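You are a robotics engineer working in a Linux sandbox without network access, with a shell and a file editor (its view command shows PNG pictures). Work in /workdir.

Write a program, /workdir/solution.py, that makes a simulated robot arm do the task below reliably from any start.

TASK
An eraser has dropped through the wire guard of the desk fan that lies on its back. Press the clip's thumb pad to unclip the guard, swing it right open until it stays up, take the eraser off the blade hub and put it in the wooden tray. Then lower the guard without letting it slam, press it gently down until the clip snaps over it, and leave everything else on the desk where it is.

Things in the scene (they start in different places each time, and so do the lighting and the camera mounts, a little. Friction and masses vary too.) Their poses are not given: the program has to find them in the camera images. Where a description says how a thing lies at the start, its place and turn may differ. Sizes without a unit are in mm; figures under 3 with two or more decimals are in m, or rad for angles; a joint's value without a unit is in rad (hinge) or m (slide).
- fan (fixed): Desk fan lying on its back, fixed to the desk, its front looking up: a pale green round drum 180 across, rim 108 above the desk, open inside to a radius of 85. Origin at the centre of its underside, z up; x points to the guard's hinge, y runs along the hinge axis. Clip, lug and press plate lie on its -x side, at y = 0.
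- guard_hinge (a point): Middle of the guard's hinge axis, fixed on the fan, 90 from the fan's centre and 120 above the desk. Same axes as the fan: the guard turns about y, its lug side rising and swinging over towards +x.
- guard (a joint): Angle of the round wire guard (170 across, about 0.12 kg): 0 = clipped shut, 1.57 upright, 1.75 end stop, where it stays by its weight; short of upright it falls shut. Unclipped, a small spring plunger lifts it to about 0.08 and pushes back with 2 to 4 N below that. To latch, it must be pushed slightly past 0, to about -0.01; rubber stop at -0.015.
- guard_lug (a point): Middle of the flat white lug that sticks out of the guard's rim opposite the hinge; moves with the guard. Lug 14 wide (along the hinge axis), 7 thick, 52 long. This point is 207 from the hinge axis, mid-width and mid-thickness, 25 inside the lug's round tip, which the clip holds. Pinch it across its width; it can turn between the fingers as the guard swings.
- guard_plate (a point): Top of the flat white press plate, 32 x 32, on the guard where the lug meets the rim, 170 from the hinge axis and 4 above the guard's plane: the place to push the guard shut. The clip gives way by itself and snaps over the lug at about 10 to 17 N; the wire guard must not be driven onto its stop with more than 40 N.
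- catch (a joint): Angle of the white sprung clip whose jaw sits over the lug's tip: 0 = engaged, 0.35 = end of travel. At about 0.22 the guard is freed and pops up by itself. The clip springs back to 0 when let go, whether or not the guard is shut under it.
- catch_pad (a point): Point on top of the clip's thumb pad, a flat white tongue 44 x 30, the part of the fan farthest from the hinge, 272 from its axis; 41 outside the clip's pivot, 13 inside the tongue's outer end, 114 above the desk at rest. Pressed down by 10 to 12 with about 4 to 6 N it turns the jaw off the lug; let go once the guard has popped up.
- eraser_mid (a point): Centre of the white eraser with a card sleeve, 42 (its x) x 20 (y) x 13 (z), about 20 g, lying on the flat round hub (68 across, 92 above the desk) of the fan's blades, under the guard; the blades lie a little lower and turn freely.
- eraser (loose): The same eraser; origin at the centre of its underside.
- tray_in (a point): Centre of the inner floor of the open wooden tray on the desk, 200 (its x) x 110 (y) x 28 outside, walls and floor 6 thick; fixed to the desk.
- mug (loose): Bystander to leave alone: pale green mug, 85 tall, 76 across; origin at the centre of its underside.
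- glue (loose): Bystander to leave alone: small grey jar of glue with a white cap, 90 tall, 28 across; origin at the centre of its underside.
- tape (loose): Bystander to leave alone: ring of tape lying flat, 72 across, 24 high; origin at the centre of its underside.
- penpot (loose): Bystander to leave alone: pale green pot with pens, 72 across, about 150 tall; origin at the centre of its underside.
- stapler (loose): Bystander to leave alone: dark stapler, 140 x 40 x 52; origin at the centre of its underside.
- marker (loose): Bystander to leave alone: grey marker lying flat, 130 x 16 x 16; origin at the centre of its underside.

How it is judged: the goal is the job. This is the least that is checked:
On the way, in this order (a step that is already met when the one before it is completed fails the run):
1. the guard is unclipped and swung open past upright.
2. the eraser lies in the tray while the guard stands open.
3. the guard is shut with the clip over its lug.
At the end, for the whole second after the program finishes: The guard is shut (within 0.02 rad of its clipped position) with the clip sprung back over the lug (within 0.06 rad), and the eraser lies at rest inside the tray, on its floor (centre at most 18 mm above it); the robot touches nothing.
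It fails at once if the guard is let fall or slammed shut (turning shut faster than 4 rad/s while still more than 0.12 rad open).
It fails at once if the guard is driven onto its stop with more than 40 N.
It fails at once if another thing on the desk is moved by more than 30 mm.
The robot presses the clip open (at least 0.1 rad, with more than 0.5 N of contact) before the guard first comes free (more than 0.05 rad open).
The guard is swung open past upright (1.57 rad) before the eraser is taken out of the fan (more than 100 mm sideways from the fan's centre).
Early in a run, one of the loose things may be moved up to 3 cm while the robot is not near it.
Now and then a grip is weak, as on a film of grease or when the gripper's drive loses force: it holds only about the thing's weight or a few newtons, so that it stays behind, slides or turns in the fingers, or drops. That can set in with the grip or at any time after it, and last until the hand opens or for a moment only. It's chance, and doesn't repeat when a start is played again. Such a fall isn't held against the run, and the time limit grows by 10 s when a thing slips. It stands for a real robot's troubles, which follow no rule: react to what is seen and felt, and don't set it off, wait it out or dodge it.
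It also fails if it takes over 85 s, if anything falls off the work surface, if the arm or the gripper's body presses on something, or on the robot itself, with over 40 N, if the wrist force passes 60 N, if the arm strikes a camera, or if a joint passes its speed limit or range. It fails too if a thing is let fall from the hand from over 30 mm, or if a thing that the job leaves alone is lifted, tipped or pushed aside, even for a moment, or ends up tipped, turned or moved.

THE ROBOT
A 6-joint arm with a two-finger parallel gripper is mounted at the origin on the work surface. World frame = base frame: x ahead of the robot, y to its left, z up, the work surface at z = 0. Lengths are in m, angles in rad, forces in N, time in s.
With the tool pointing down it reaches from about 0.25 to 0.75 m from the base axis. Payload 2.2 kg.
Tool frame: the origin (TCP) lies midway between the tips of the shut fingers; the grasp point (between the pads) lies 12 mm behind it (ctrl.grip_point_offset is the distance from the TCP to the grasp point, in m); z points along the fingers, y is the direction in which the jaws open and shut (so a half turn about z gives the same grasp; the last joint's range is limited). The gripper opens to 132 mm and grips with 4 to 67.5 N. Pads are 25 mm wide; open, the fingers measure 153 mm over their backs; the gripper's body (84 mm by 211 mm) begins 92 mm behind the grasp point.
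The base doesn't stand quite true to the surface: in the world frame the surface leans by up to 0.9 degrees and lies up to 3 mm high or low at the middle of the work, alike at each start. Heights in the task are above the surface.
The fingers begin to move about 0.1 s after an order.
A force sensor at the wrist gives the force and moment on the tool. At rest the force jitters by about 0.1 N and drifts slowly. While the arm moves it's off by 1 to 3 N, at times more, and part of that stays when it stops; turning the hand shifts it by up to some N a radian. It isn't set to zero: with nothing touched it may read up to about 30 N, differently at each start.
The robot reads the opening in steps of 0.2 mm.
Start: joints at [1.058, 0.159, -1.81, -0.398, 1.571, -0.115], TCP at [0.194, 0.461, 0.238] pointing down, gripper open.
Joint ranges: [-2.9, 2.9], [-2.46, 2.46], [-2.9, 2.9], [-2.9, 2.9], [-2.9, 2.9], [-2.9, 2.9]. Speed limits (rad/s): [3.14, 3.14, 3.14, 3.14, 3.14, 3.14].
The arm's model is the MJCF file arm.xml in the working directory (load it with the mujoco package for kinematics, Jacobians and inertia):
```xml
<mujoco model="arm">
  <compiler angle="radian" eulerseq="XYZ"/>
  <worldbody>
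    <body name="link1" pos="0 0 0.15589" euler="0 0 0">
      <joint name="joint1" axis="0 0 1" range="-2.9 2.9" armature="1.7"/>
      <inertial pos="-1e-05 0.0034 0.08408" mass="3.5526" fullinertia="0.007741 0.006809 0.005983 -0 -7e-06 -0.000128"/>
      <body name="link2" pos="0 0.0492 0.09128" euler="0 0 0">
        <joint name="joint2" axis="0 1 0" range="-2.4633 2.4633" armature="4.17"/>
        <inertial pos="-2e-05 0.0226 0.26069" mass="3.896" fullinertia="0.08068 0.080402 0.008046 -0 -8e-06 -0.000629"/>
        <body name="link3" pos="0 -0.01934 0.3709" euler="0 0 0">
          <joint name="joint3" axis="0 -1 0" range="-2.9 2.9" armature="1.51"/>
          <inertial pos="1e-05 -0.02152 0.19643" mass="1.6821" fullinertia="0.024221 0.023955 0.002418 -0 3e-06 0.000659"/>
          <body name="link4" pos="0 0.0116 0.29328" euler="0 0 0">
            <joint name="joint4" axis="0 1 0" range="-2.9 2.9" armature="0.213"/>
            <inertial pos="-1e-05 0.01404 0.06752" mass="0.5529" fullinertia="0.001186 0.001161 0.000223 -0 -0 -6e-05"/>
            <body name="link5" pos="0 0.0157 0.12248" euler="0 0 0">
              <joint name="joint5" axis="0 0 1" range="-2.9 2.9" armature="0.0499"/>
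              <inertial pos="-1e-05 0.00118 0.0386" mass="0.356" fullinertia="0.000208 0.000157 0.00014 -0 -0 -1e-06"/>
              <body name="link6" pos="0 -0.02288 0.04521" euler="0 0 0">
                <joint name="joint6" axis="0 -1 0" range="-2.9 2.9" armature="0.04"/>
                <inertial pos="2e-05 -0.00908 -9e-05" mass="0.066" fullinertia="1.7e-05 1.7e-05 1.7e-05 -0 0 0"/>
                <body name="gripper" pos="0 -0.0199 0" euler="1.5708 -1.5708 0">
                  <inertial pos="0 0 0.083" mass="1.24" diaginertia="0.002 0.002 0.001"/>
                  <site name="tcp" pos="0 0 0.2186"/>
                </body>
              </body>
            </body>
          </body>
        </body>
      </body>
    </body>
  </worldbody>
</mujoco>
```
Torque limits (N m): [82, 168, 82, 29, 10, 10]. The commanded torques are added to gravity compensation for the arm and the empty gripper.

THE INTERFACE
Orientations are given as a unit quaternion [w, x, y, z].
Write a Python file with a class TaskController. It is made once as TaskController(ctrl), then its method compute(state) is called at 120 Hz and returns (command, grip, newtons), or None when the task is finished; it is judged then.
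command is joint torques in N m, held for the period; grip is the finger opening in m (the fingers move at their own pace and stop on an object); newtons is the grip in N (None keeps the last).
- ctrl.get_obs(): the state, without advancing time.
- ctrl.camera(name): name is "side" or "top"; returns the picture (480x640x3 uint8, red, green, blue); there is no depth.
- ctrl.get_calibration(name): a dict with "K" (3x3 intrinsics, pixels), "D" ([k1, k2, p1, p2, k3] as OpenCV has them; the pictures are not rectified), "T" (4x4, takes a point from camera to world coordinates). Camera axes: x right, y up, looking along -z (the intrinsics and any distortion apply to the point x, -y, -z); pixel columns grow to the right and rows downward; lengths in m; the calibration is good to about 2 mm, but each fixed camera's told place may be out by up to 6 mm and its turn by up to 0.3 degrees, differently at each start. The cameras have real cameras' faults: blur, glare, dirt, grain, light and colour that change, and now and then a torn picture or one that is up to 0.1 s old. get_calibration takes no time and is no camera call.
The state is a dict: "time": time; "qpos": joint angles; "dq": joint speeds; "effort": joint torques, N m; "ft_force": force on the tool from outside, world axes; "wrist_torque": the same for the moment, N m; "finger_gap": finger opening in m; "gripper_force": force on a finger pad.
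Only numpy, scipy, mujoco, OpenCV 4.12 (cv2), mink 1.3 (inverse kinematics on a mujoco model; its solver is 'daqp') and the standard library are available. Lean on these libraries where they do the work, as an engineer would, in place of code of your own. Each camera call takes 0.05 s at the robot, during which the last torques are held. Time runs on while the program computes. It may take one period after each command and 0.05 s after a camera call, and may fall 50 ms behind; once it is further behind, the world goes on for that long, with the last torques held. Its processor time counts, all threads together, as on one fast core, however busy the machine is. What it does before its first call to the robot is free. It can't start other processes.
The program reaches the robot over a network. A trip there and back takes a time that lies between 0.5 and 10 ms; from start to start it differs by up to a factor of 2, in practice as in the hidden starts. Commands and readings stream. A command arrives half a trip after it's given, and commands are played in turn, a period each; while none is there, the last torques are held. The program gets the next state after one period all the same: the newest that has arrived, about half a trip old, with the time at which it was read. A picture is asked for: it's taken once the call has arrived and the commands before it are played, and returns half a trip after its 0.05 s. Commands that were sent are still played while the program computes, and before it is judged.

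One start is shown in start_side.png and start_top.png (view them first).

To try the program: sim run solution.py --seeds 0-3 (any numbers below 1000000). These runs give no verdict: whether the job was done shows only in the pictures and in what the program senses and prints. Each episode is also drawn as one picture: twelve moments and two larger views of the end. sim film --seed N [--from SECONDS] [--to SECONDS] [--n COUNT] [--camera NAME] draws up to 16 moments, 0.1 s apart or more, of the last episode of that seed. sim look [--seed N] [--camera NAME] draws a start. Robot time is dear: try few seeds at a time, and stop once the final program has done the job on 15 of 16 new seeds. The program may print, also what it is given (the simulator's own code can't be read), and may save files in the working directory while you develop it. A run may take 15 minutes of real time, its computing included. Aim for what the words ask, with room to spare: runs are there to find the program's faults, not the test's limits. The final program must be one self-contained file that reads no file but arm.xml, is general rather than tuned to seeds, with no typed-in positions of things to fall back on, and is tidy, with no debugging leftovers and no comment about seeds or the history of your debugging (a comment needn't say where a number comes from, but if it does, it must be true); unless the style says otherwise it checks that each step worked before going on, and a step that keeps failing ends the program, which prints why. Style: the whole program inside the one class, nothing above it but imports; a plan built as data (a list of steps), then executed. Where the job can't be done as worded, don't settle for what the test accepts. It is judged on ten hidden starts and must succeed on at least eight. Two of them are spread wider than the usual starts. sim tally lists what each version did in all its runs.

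View /workdir/start_side.png

View /workdir/start_top.png

```bash
cd /workdir; ls -la; cat arm.xml; sim --help; sim run --help; sim film --help; sim look --help; nproc; python -V
```

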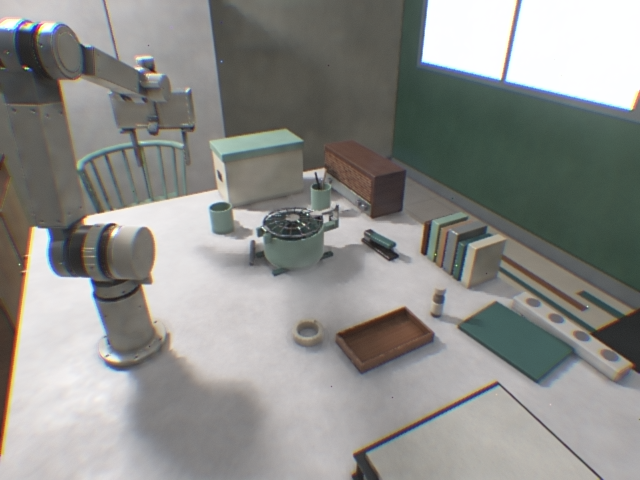

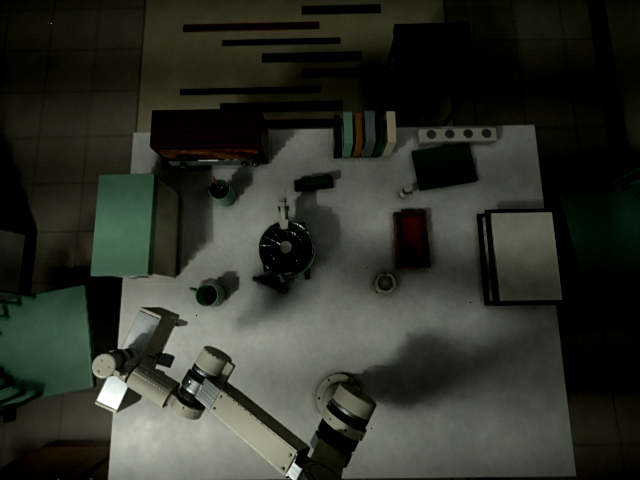

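```text
total 696
drwxr-xr-x  3 agent agent   4096 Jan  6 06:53 .
drwxr-xr-x 23 root  root    4096 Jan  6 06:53 ..
-rw-r--r--  1 agent agent   2059 Jan  1  1970 arm.xml
drwxr-xr-x  2 agent agent   4096 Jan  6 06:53 pics
-rw-r--r--  1 agent agent 364587 Jan  1  1970 start_side.png
-rw-r--r--  1 agent agent 327263 Jan  1  1970 start_top.png
<mujoco model="arm">
  <compiler angle="radian" eulerseq="XYZ"/>
  <worldbody>
    <body name="link1" pos="0 0 0.15589" euler="0 0 0">
      <joint name="joint1" axis="0 0 1" range="-2.9 2.9" armature="1.7"/>
      <inertial pos="-1e-05 0.0034 0.08408" mass="3.5526" fullinertia="0.007741 0.006809 0.005983 -0 -7e-06 -0.000128"/>
      <body name="link2" pos="0 0.0492 0.09128" euler="0 0 0">
        <joint name="joint2" axis="0 1 0" range="-2.4633 2.4633" armature="4.17"/>
        <inertial pos="-2e-05 0.0226 0.26069" mass="3.896" fullinertia="0.08068 0.080402 0.008046 -0 -8e-06 -0.000629"/>
        <body name="link3" pos="0 -0.01934 0.3709" euler="0 0 0">
          <joint name="joint3" axis="0 -1 0" range="-2.9 2.9" armature="1.51"/>
          <inertial pos="1e-05 -0.02152 0.19643" mass="1.6821" fullinertia="0.024221 0.023955 0.002418 -0 3e-06 0.000659"/>
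          <body name="link4" pos="0 0.0116 0.29328" euler="0 0 0">
            <joint name="joint4" axis="0 1 0" range="-2.9 2.9" armature="0.213"/>
            <inertial pos="-1e-05 0.01404 0.06752" mass="0.5529" fullinertia="0.001186 0.001161 0.000223 -0 -0 -6e-05"/>
            <body name="link5" pos="0 0.0157 0.12248" euler="0 0 0">
              <joint name="joint5" axis="0 0 1" range="-2.9 2.9" armature="0.0499"/>
              <inertial pos="-1e-05 0.00118 0.0386" mass="0.356" fullinertia="0.000208 0.000157 0.00014 -0 -0 -1e-06"/>
              <body name="link6" pos="0 -0.02288 0.04521" euler="0 0 0">
                <joint name="joint6" axis="0 -1 0" range="-2.9 2.9" armature="0.04"/>
                <inertial pos="2e-05 -0.00908 -9e-05" mass="0.066" fullinertia="1.7e-05 1.7e-05 1.7e-05 -0 0 0"/>
                <body name="gripper" pos="0 -0.0199 0" euler="1.5708 -1.5708 0">
                  <inertial pos="0 0 0.083" mass="1.24" diaginertia="0.002 0.002 0.001"/>
                  <site name="tcp" pos="0 0 0.2186"/>
                </body>
              </body>
            </body>
          </body>
        </body>
      </body>
    </body>
  </worldbody>
</mujoco>usage: sim [-h] {run,look,film,tally} ...

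positional arguments:
  {run,look,film,tally}

options:
  -h, --help            show this help message and exit
usage: sim run [-h] [--seeds SEEDS] [--film] program

positional arguments:
  program

options:
  -h, --help     show this help message and exit
  --seeds SEEDS
  --film
usage: sim film [-h] [--seed SEED] [--from START] [--to STOP] [--n N]
                [--camera CAMERA]

options:
  -h, --help       show this help message and exit
  --seed SEED
  --from START
  --to STOP
  --n N
  --camera CAMERA
usage: sim look [-h] [--seed SEED] [--camera CAMERA]

options:
  -h, --help       show this help message and exit
  --seed SEED
  --camera CAMERA
4
Python 3.13.15
```

```bash
cd /workdir; ls pics; for s in 0 1 2; do sim look --seed $s; done; ls pics; python -c "
import cv2,numpy as np
a=cv2.imread('start_side.png')[180:300,230:370];b=cv2.imread('start_top.png')[180:300,220:360]
b=(255*(b/255.)**.5).astype('uint8')
cv2.imwrite('z.png',cv2.resize(np.hstack([a,b]),None,fx=6,fy=6,interpolation=cv2.INTER_CUBIC))"
```

View /workdir/z.png

```text
picture: /workdir/pics/look_1.png
picture: /workdir/pics/look_2.png
picture: /workdir/pics/look_3.png
look_1.png
look_2.png
look_3.png
```

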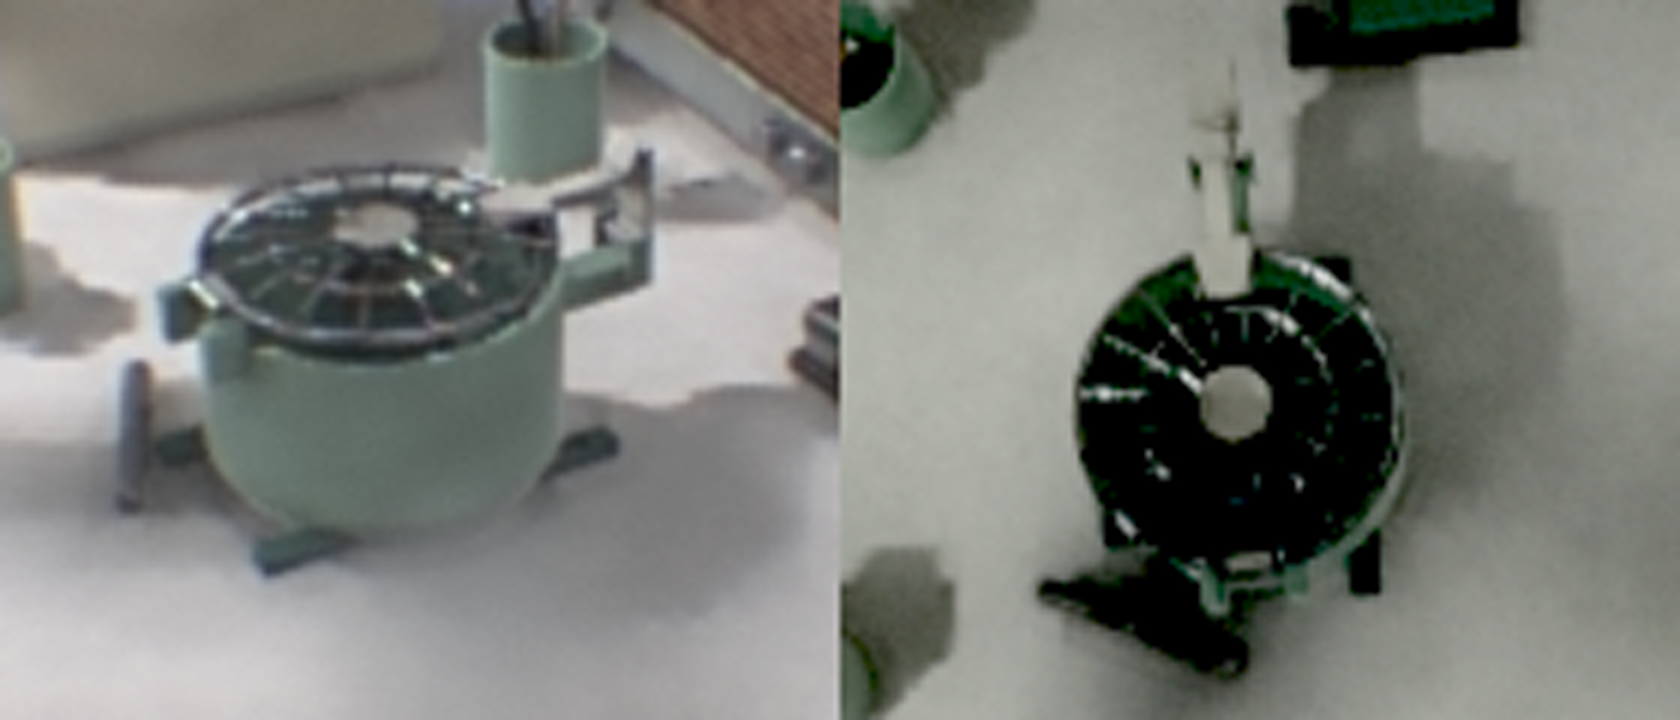

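View /workdir/pics/look_1.png

View /workdir/pics/look_2.png

View /workdir/pics/look_3.png

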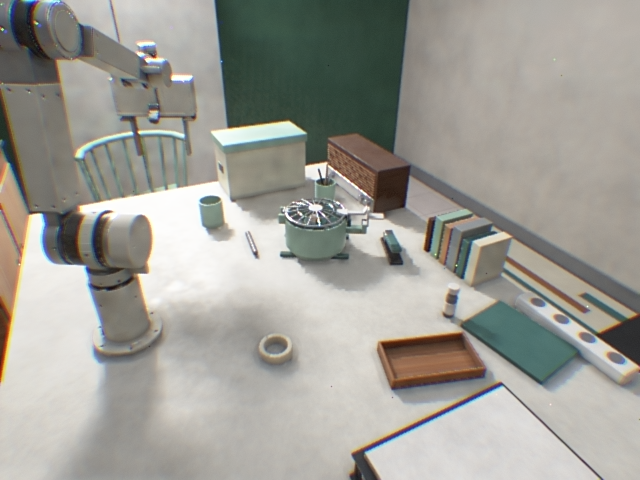

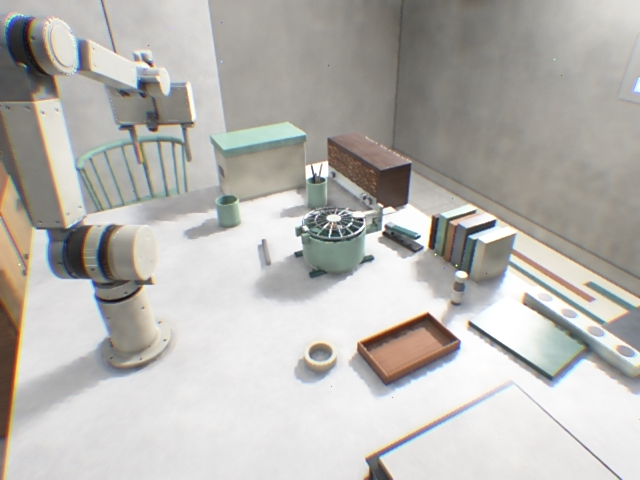

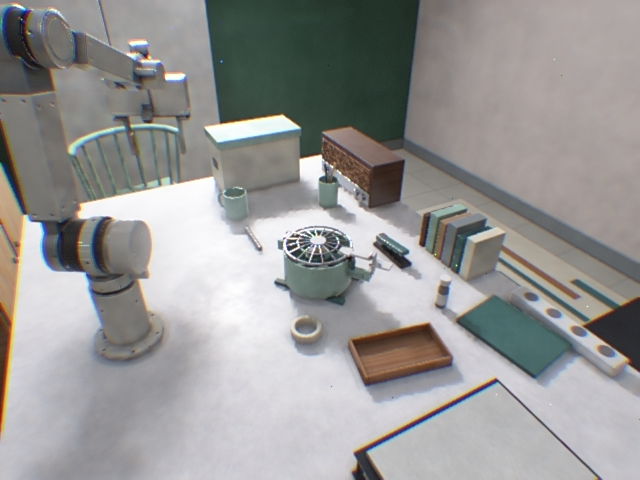

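```bash
cd /workdir; mkdir -p data; cat > cap.py <<'E'
import numpy as np, pickle, time, os
class TaskController:
    def __init__(s, ctrl):
        s.c=ctrl
        print([a for a in dir(ctrl) if not a.startswith('_')], ctrl.grip_point_offset)
        s.d={'cal':{n:ctrl.get_calibration(n) for n in('side','top')},'side':[],'top':[],'st':[]}
    def compute(s, st):
        s.d['st'].append(st)
        if len(s.d['top'])<5:
            for n in('side','top'): s.d[n].append(s.c.camera(n))
            return np.zeros(6),0.13,None
        k=len(os.listdir('/workdir/data'))
        pickle.dump(s.d,open(f'/workdir/data/c{k:02d}.pkl','wb')); print(k)
        if k==0: print(s.d['cal'], st)
        return None
E
time sim run cap.py --seeds 0-1; ls data
```

```text
seed 0: ran (1.87 s)
  peaks (forces smoothed over 0.04 s; joint_speed as a share of its limit): {'wrist_N': 0.2, 'joint_speed': 0.0}
  printed:
    ['IKError', 'camera', 'get_calibration', 'get_obs', 'grip_point_offset'] 0.0115
    0
    {'side': {'K': array([[432.27,   0.  , 321.58],
           [  0.  , 431.83, 240.52],
           [  0.  ,   0.  ,   1.  ]]), 'D': array([-5.334e-02,  6.130e-02,  9.000e-05,  2.300e-04, -2.032e-02]), 'T': array([[ 0.89539453,  0.22033004, -0.38694096,  0.06109873],
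           [-0.44496571,  0.47506586, -0.75915608, -0.83654978],
           [ 0.01655755,  0.85191966,  0.52341068,  0.69322715],
           [ 0.        ,  0.        ,  0.        ,  1.        ]])}, 'top': {'K': array([[349.21333333,   0.        , 317.37333333],
           [  0.        , 349.21333333, 245.18      ],
           [  0.        ,   0.        ,   1.        ]]), 'D': array([0., 0., 0., 0., 0.]), 'T': array([[-7.32287881e-03,  9.84668845e-01, -1.74280351e-01,
             3.02779796e-01],
           [-9.99972880e-01, -7.07411803e-03,  2.04851882e-03,
             3.36474762e-02],
           [ 7.84232889e-04,  1.74290626e-01,  9.84693944e-01,
             1.21996519e+00],
           [ 0.00000000e+00,  0.00000000e+00,  0.00000000e+00,
             1.00000000e+00]])}} {'time': 0.5667, 'qpos': array([ 1.05840035,  0.15947783, -1.81064881, -0.39703224,  1.57079077,
           -0.11461136]), 'dq': array([-0.0002266 ,  0.00044134, -0.00036542,  0.00018829, -0.00025481,
           -0.00011865]), 'effort': array([  0.19907112, -15.83690352,  11.96400348,  -3.07489742,
            -0.03029005,  -0.07663715]), 'ft_force': array([ 2.26280633,  4.04690714, -7.6299457 ]), 'wrist_torque': array([ 0.09827612, -0.13803638, -0.05389942]), 'gripper_force': 0.0, 'finger_gap': 0.129923}
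seed 1: ran (1.86 s)
  peaks (forces smoothed over 0.04 s; joint_speed as a share of its limit): {'wrist_N': 0.2, 'joint_speed': 0.0}
  printed:
    ['IKError', 'camera', 'get_calibration', 'get_obs', 'grip_point_offset'] 0.0115
    1
seed 0 drawn, picture: /workdir/pics/film_2_0.png
seed 1 drawn, picture: /workdir/pics/film_2_1.png
2 run
c00.pkl
c01.pkl

real	0m12.128s
user	0m0.037s
sys	0m0.000s
```

```bash
cd /workdir; sim run cap.py --seeds 2-23 | grep -c ran; cat > v.py <<'E'
import pickle,cv2,numpy as np,glob
D=[pickle.load(open(f,'rb')) for f in sorted(glob.glob('data/c*.pkl'))]
for n,sl in(('top',np.s_[110:360,150:530]),('side',np.s_[150:400,170:550])):
    ims=[np.median(d[n],0).astype('uint8')[sl][...,::-1] for d in D]
    cv2.imwrite(n+'.png',np.vstack([np.hstack(ims[i:i+4]) for i in range(0,24,4)]))
E
python v.py
```

View /workdir/top.png

View /workdir/side.png

```text
22
```

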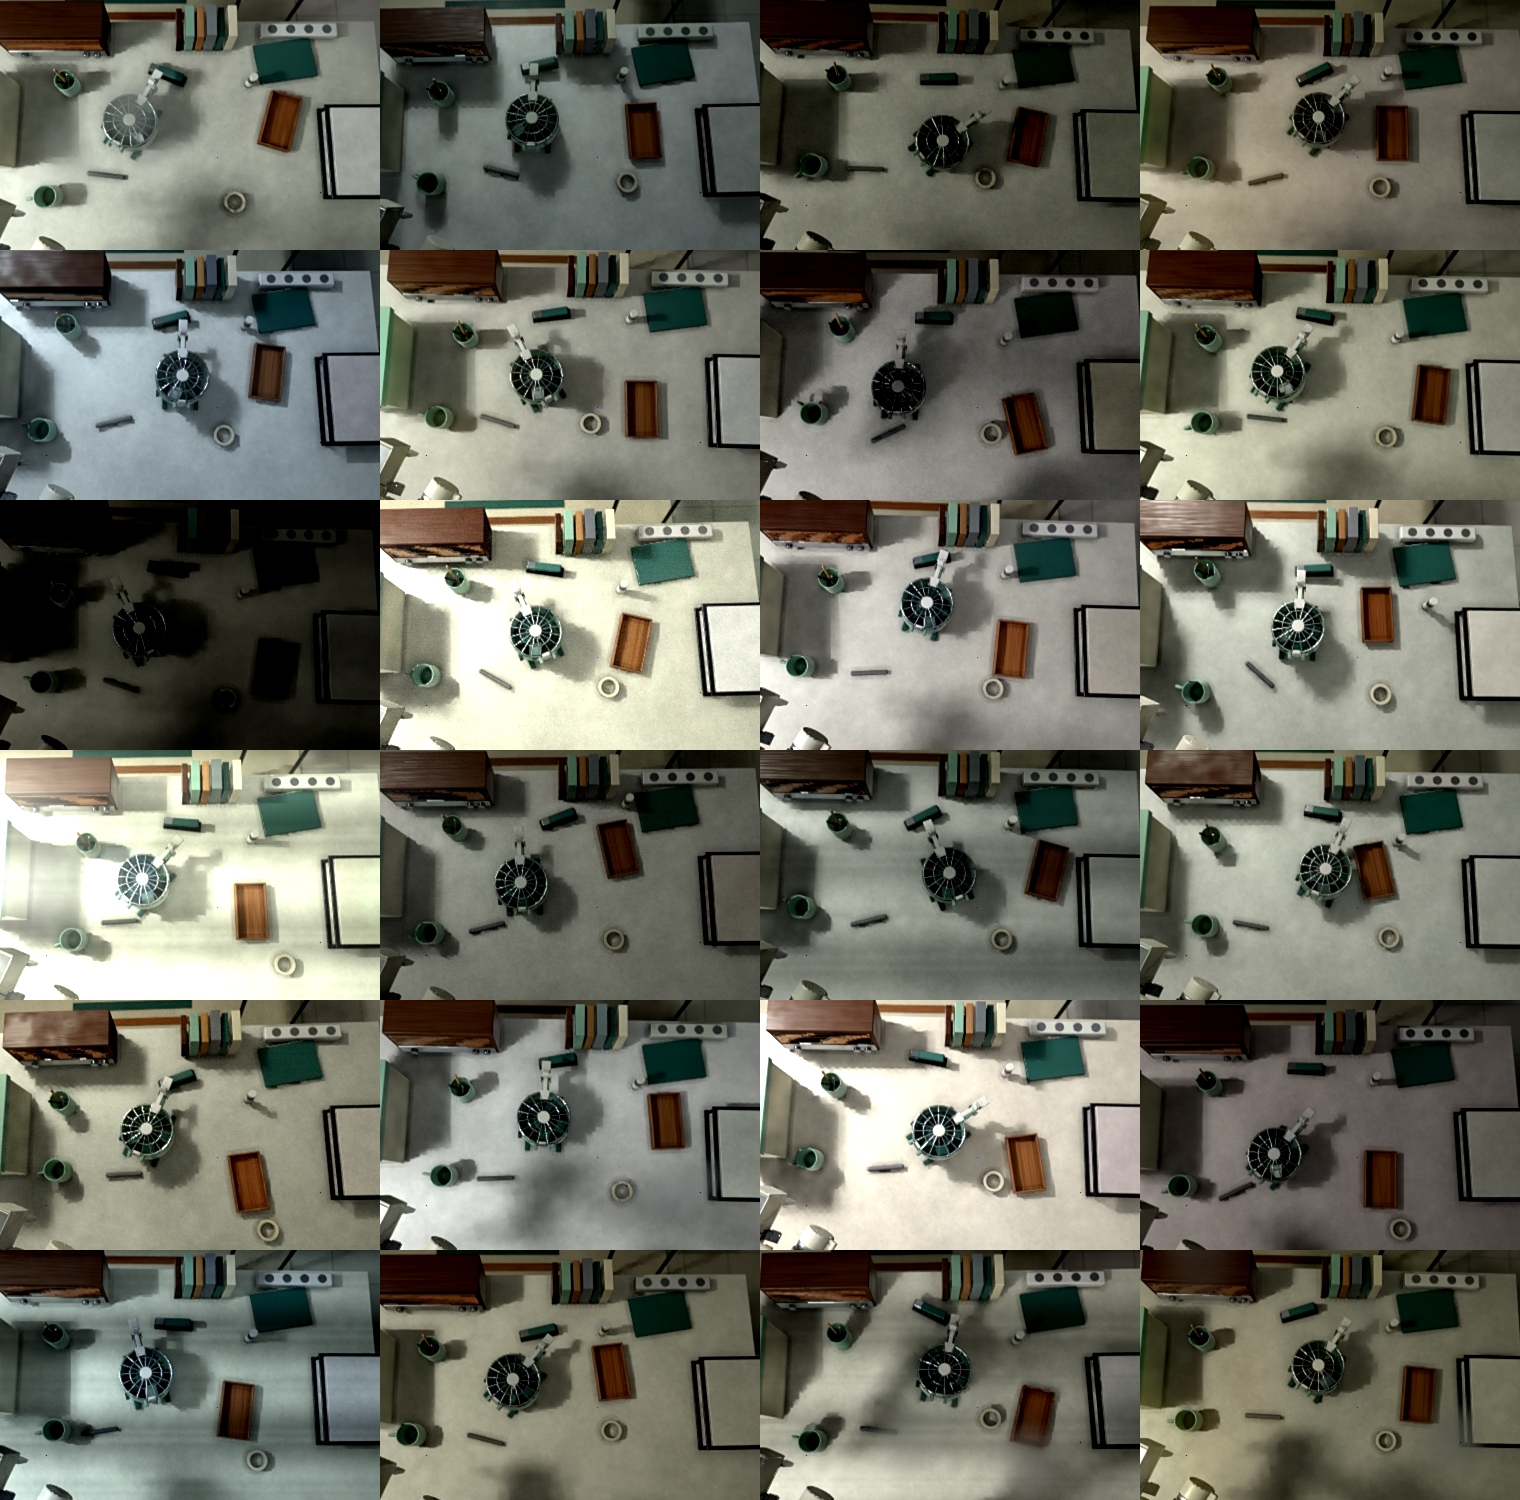

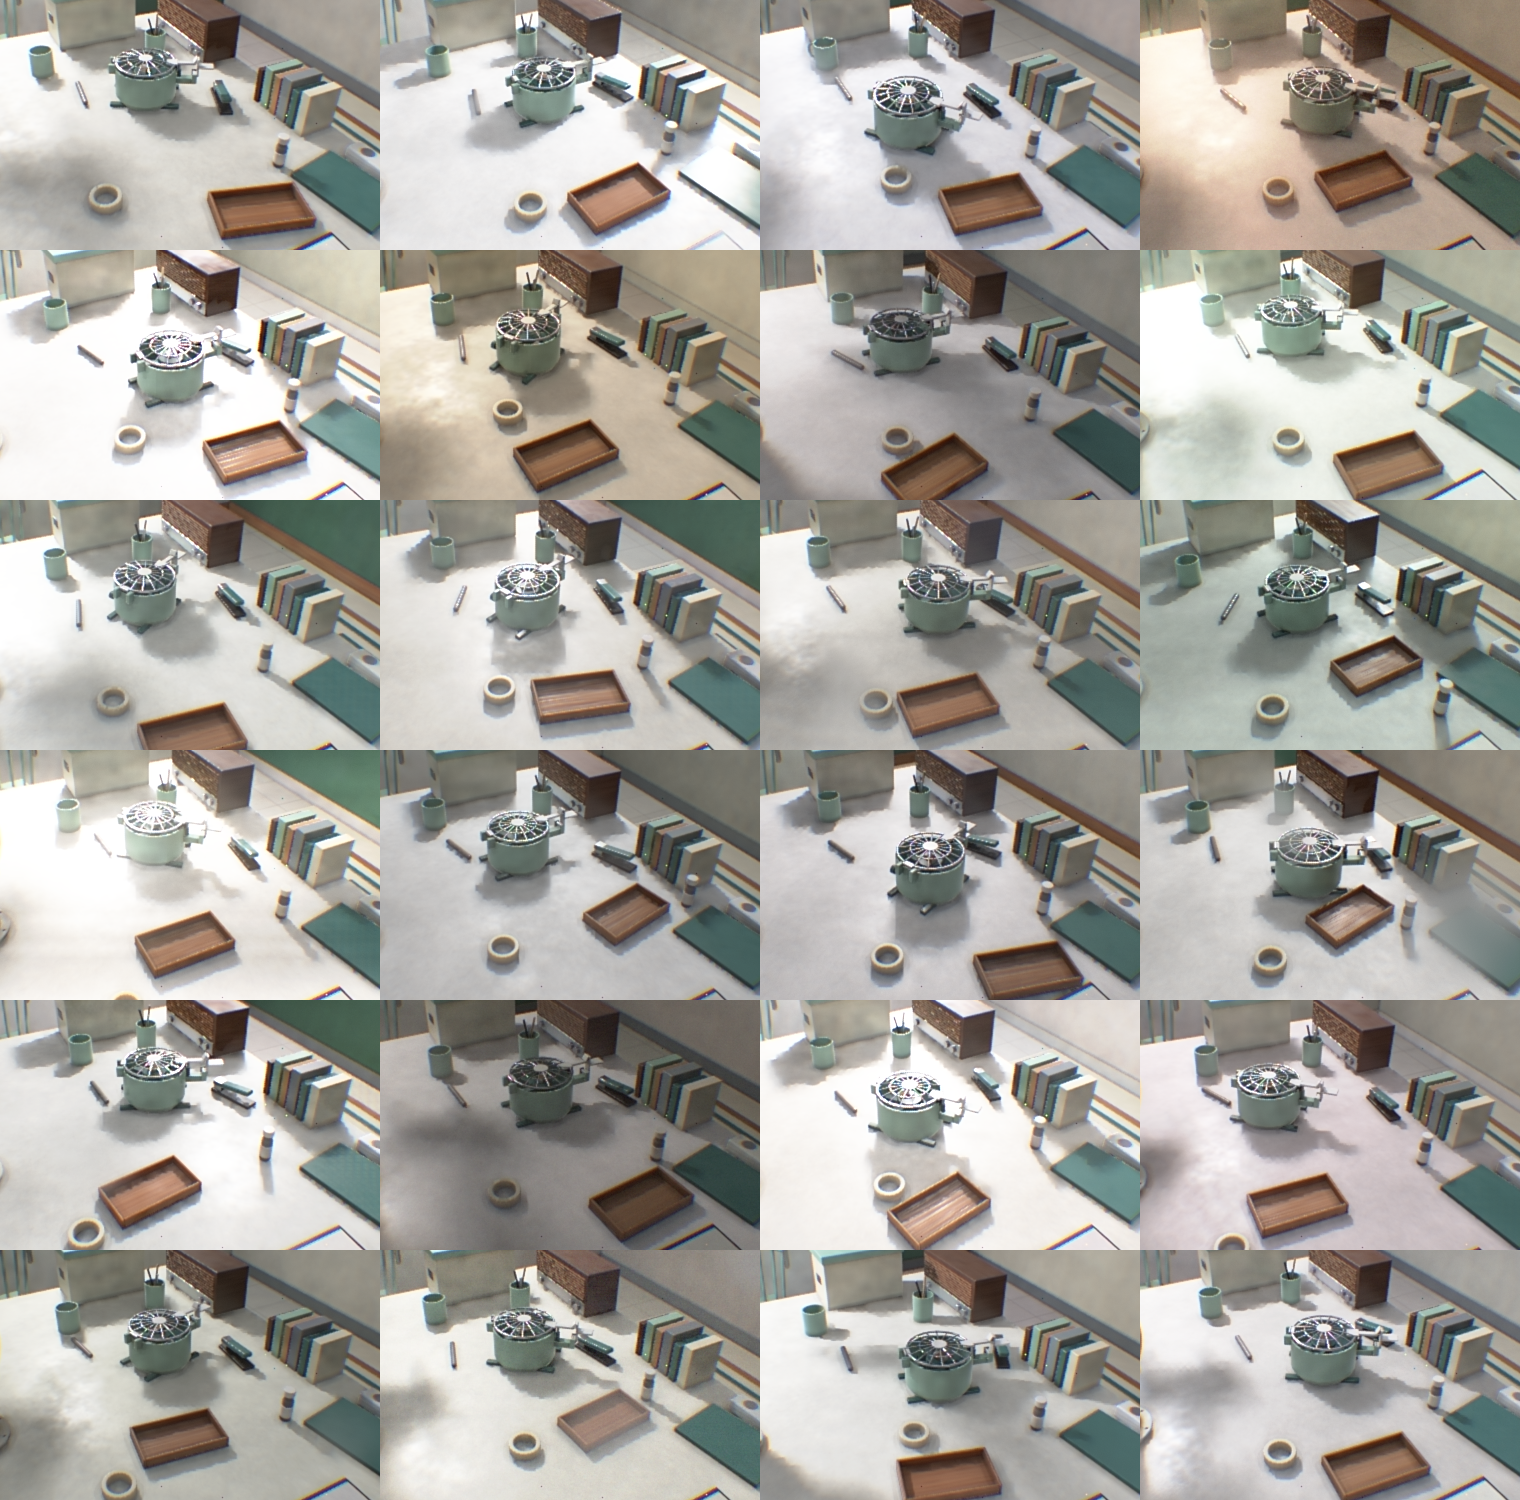

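```bash
cd /workdir; cat > u.py <<'E'
import pickle,cv2,numpy as np,glob
D=[pickle.load(open(f,'rb')) for f in sorted(glob.glob('data/c*.pkl'))]
def proj(cal,P):
    P=np.asarray(P,float);T=cal['T'];q=(P-T[:3,3])@T[:3,:3];x=q[...,0]/-q[...,2];y=q[...,1]/q[...,2]
    k1,k2,p1,p2,k3=cal['D'];r=x*x+y*y;f=1+r*(k1+r*(k2+r*k3));K=cal['K']
    return np.stack([K[0,0]*(x*f+2*p1*x*y+p2*(r+2*x*x))+K[0,2],K[1,1]*(y*f+p1*(r+2*y*y)+2*p2*x*y)+K[1,2]],-1)
def samp(im,cal,P,i=cv2.INTER_LINEAR):
    uv=proj(cal,P).astype('f4');return cv2.remap(im,uv,None,i)
def grid(c,yaw,xs,ys,z):
    X,Y=np.meshgrid(xs,ys);cs,sn=np.cos(yaw),np.sin(yaw)
    return np.stack([c[0]+cs*X-sn*Y,c[1]+sn*X+cs*Y,X*0+z],-1)
def tile(ims,n):
    ims=list(ims)
    while len(ims)%n: ims.append(ims[0]*0)
    return np.vstack([np.hstack(ims[i:i+n]) for i in range(0,len(ims),n)])
E
cat > v.py <<'E'
from u import *
ims=[];C=[]
for d in D:
    im=np.mean(d['top'],0).astype('f4');g=im.mean(2)
    xs=np.arange(.3,.75,.002);ys=np.arange(-.25,.35,.002)
    G=np.sqrt(samp(g,d['cal']['top'],grid((0,0),0,xs,ys,.125))+2)
    r=np.hypot(*np.mgrid[-55:56,-55:56])*.002
    t=np.where(r<.019,1,np.where(r<.088,0,1)).astype('f4')
    R=cv2.matchTemplate(G,t,cv2.TM_CCOEFF_NORMED,mask=(r<.108).astype('f4'))
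    _,m,_,l=cv2.minMaxLoc(R);c=(xs[l[0]+55],ys[l[1]+55]);C.append(c);print(np.round(c,3),round(m,2),[round(np.mean(f),1) for f in d['top']],d['cal']['top']['T'][:3,3].round(3))
    o=samp(im,d['cal']['top'],grid(c,0,np.arange(-.12,.22,.001),np.arange(.14,-.2,-.001),.125),cv2.INTER_CUBIC).clip(0)
    ims.append((255*(o/o.max())**.6).astype('u1')[...,::-1])
cv2.imwrite('top.png',tile(ims,5));np.save('C',C)
ims=[]
for d,c in list(zip(D,C))[:20]:
    im=np.mean(d['side'],0).astype('u1');u,v=proj(d['cal']['side'],[*c,.08]).astype(int)
    ims.append(cv2.resize(im[v-42:v+42,u-48:u+77,::-1],None,fx=3.6,fy=3.6,interpolation=cv2.INTER_CUBIC))
cv2.imwrite('side.png',tile(ims,4))
E
python v.py
```

View /workdir/top.png

View /workdir/side.png

```text
[0.544 0.04 ] 0.51 [np.float64(104.9), np.float64(104.9), np.float64(104.9), np.float64(107.6), np.float64(109.3)] [0.303 0.034 1.22 ]
[0.55  0.096] 0.64 [np.float64(52.4), np.float64(53.8), np.float64(56.1), np.float64(56.4), np.float64(54.8)] [0.284 0.044 1.241]
[ 0.48 -0.02] 0.61 [np.float64(45.1), np.float64(45.3), np.float64(45.0), np.float64(44.2), np.float64(44.9)] [0.295 0.06  1.249]
[0.558 0.014] 0.62 [np.float64(63.2), np.float64(62.3), np.float64(61.3), np.float64(62.2), np.float64(63.1)] [0.287 0.032 1.243]
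[ 0.518 -0.014] 0.58 [np.float64(85.8), np.float64(85.8), np.float64(88.3), np.float64(88.7), np.float64(90.4)] [0.296 0.055 1.231]
[0.518 0.096] 0.52 [np.float64(90.6), np.float64(90.1), np.float64(90.6), np.float64(90.5), np.float64(90.6)] [0.309 0.044 1.247]
[0.496 0.122] 0.69 [np.float64(56.5), np.float64(57.2), np.float64(57.5), np.float64(57.5), np.float64(57.7)] [0.323 0.029 1.234]
[0.532 0.16 ] 0.56 [np.float64(84.9), np.float64(87.8), np.float64(87.8), np.float64(87.9), np.float64(87.9)] [0.283 0.035 1.224]
[ 0.514 -0.024] 0.56 [np.float64(15.1), np.float64(14.3), np.float64(15.4), np.float64(15.5), np.float64(15.3)] [0.316 0.052 1.238]
[0.526 0.082] 0.53 [np.float64(155.1), np.float64(159.1), np.float64(159.0), np.float64(159.0), np.float64(157.2)] [0.295 0.044 1.246]
[0.584 0.034] 0.59 [np.float64(106.1), np.float64(104.4), np.float64(104.4), np.float64(101.6), np.float64(104.4)] [0.322 0.036 1.25 ]
[0.53 0.07] 0.49 [np.float64(116.9), np.float64(116.9), np.float64(116.8), np.float64(116.9), np.float64(116.9)] [0.304 0.053 1.233]
[0.514 0.144] 0.43 [np.float64(174.8), np.float64(168.0), np.float64(169.2), np.float64(166.3), np.float64(167.8)] [0.292 0.036 1.251]
[0.514 0.136] 0.5 [np.float64(54.1), np.float64(54.1), np.float64(56.2), np.float64(54.7), np.float64(54.1)] [0.32  0.041 1.247]
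[ 0.516 -0.036] 0.63 [np.float64(67.1), np.float64(73.6), np.float64(67.9), np.float64(67.2), np.float64(67.3)] [0.316 0.044 1.239]
[0.538 0.008] 0.5 [np.float64(85.6), np.float64(85.8), np.float64(85.6), np.float64(85.6), np.float64(85.1)] [0.292 0.048 1.246]
[0.528 0.124] 0.5 [np.float64(100.0), np.float64(95.8), np.float64(95.8), np.float64(95.8), np.float64(95.8)] [0.295 0.023 1.243]
[0.542 0.074] 0.64 [np.float64(95.0), np.float64(95.0), np.float64(92.8), np.float64(96.0), np.float64(95.7)] [0.323 0.056 1.231]
[0.49  0.024] 0.58 [np.float64(146.4), np.float64(143.8), np.float64(144.6), np.float64(142.4), np.float64(142.4)] [0.306 0.027 1.243]
[0.424 0.038] 0.51 [np.float64(48.7), np.float64(46.8), np.float64(49.6), np.float64(48.7), np.float64(48.7)] [0.318 0.036 1.242]
[0.53  0.092] 0.5 [np.float64(80.5), np.float64(76.9), np.float64(80.4), np.float64(76.6), np.float64(76.3)] [0.317 0.061 1.247]
[0.528 0.146] 0.6 [np.float64(68.1), np.float64(63.8), np.float64(67.3), np.float64(66.2), np.float64(66.3)] [0.317 0.06  1.231]
[ 0.542 -0.006] 0.62 [np.float64(78.1), np.float64(77.2), np.float64(75.5), np.float64(79.7), np.float64(77.8)] [0.29  0.032 1.218]
[0.546 0.   ] 0.54 [np.float64(61.2), np.float64(61.5), np.float64(60.7), np.float64(62.2), np.float64(62.2)] [0.307 0.047 1.253]
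```

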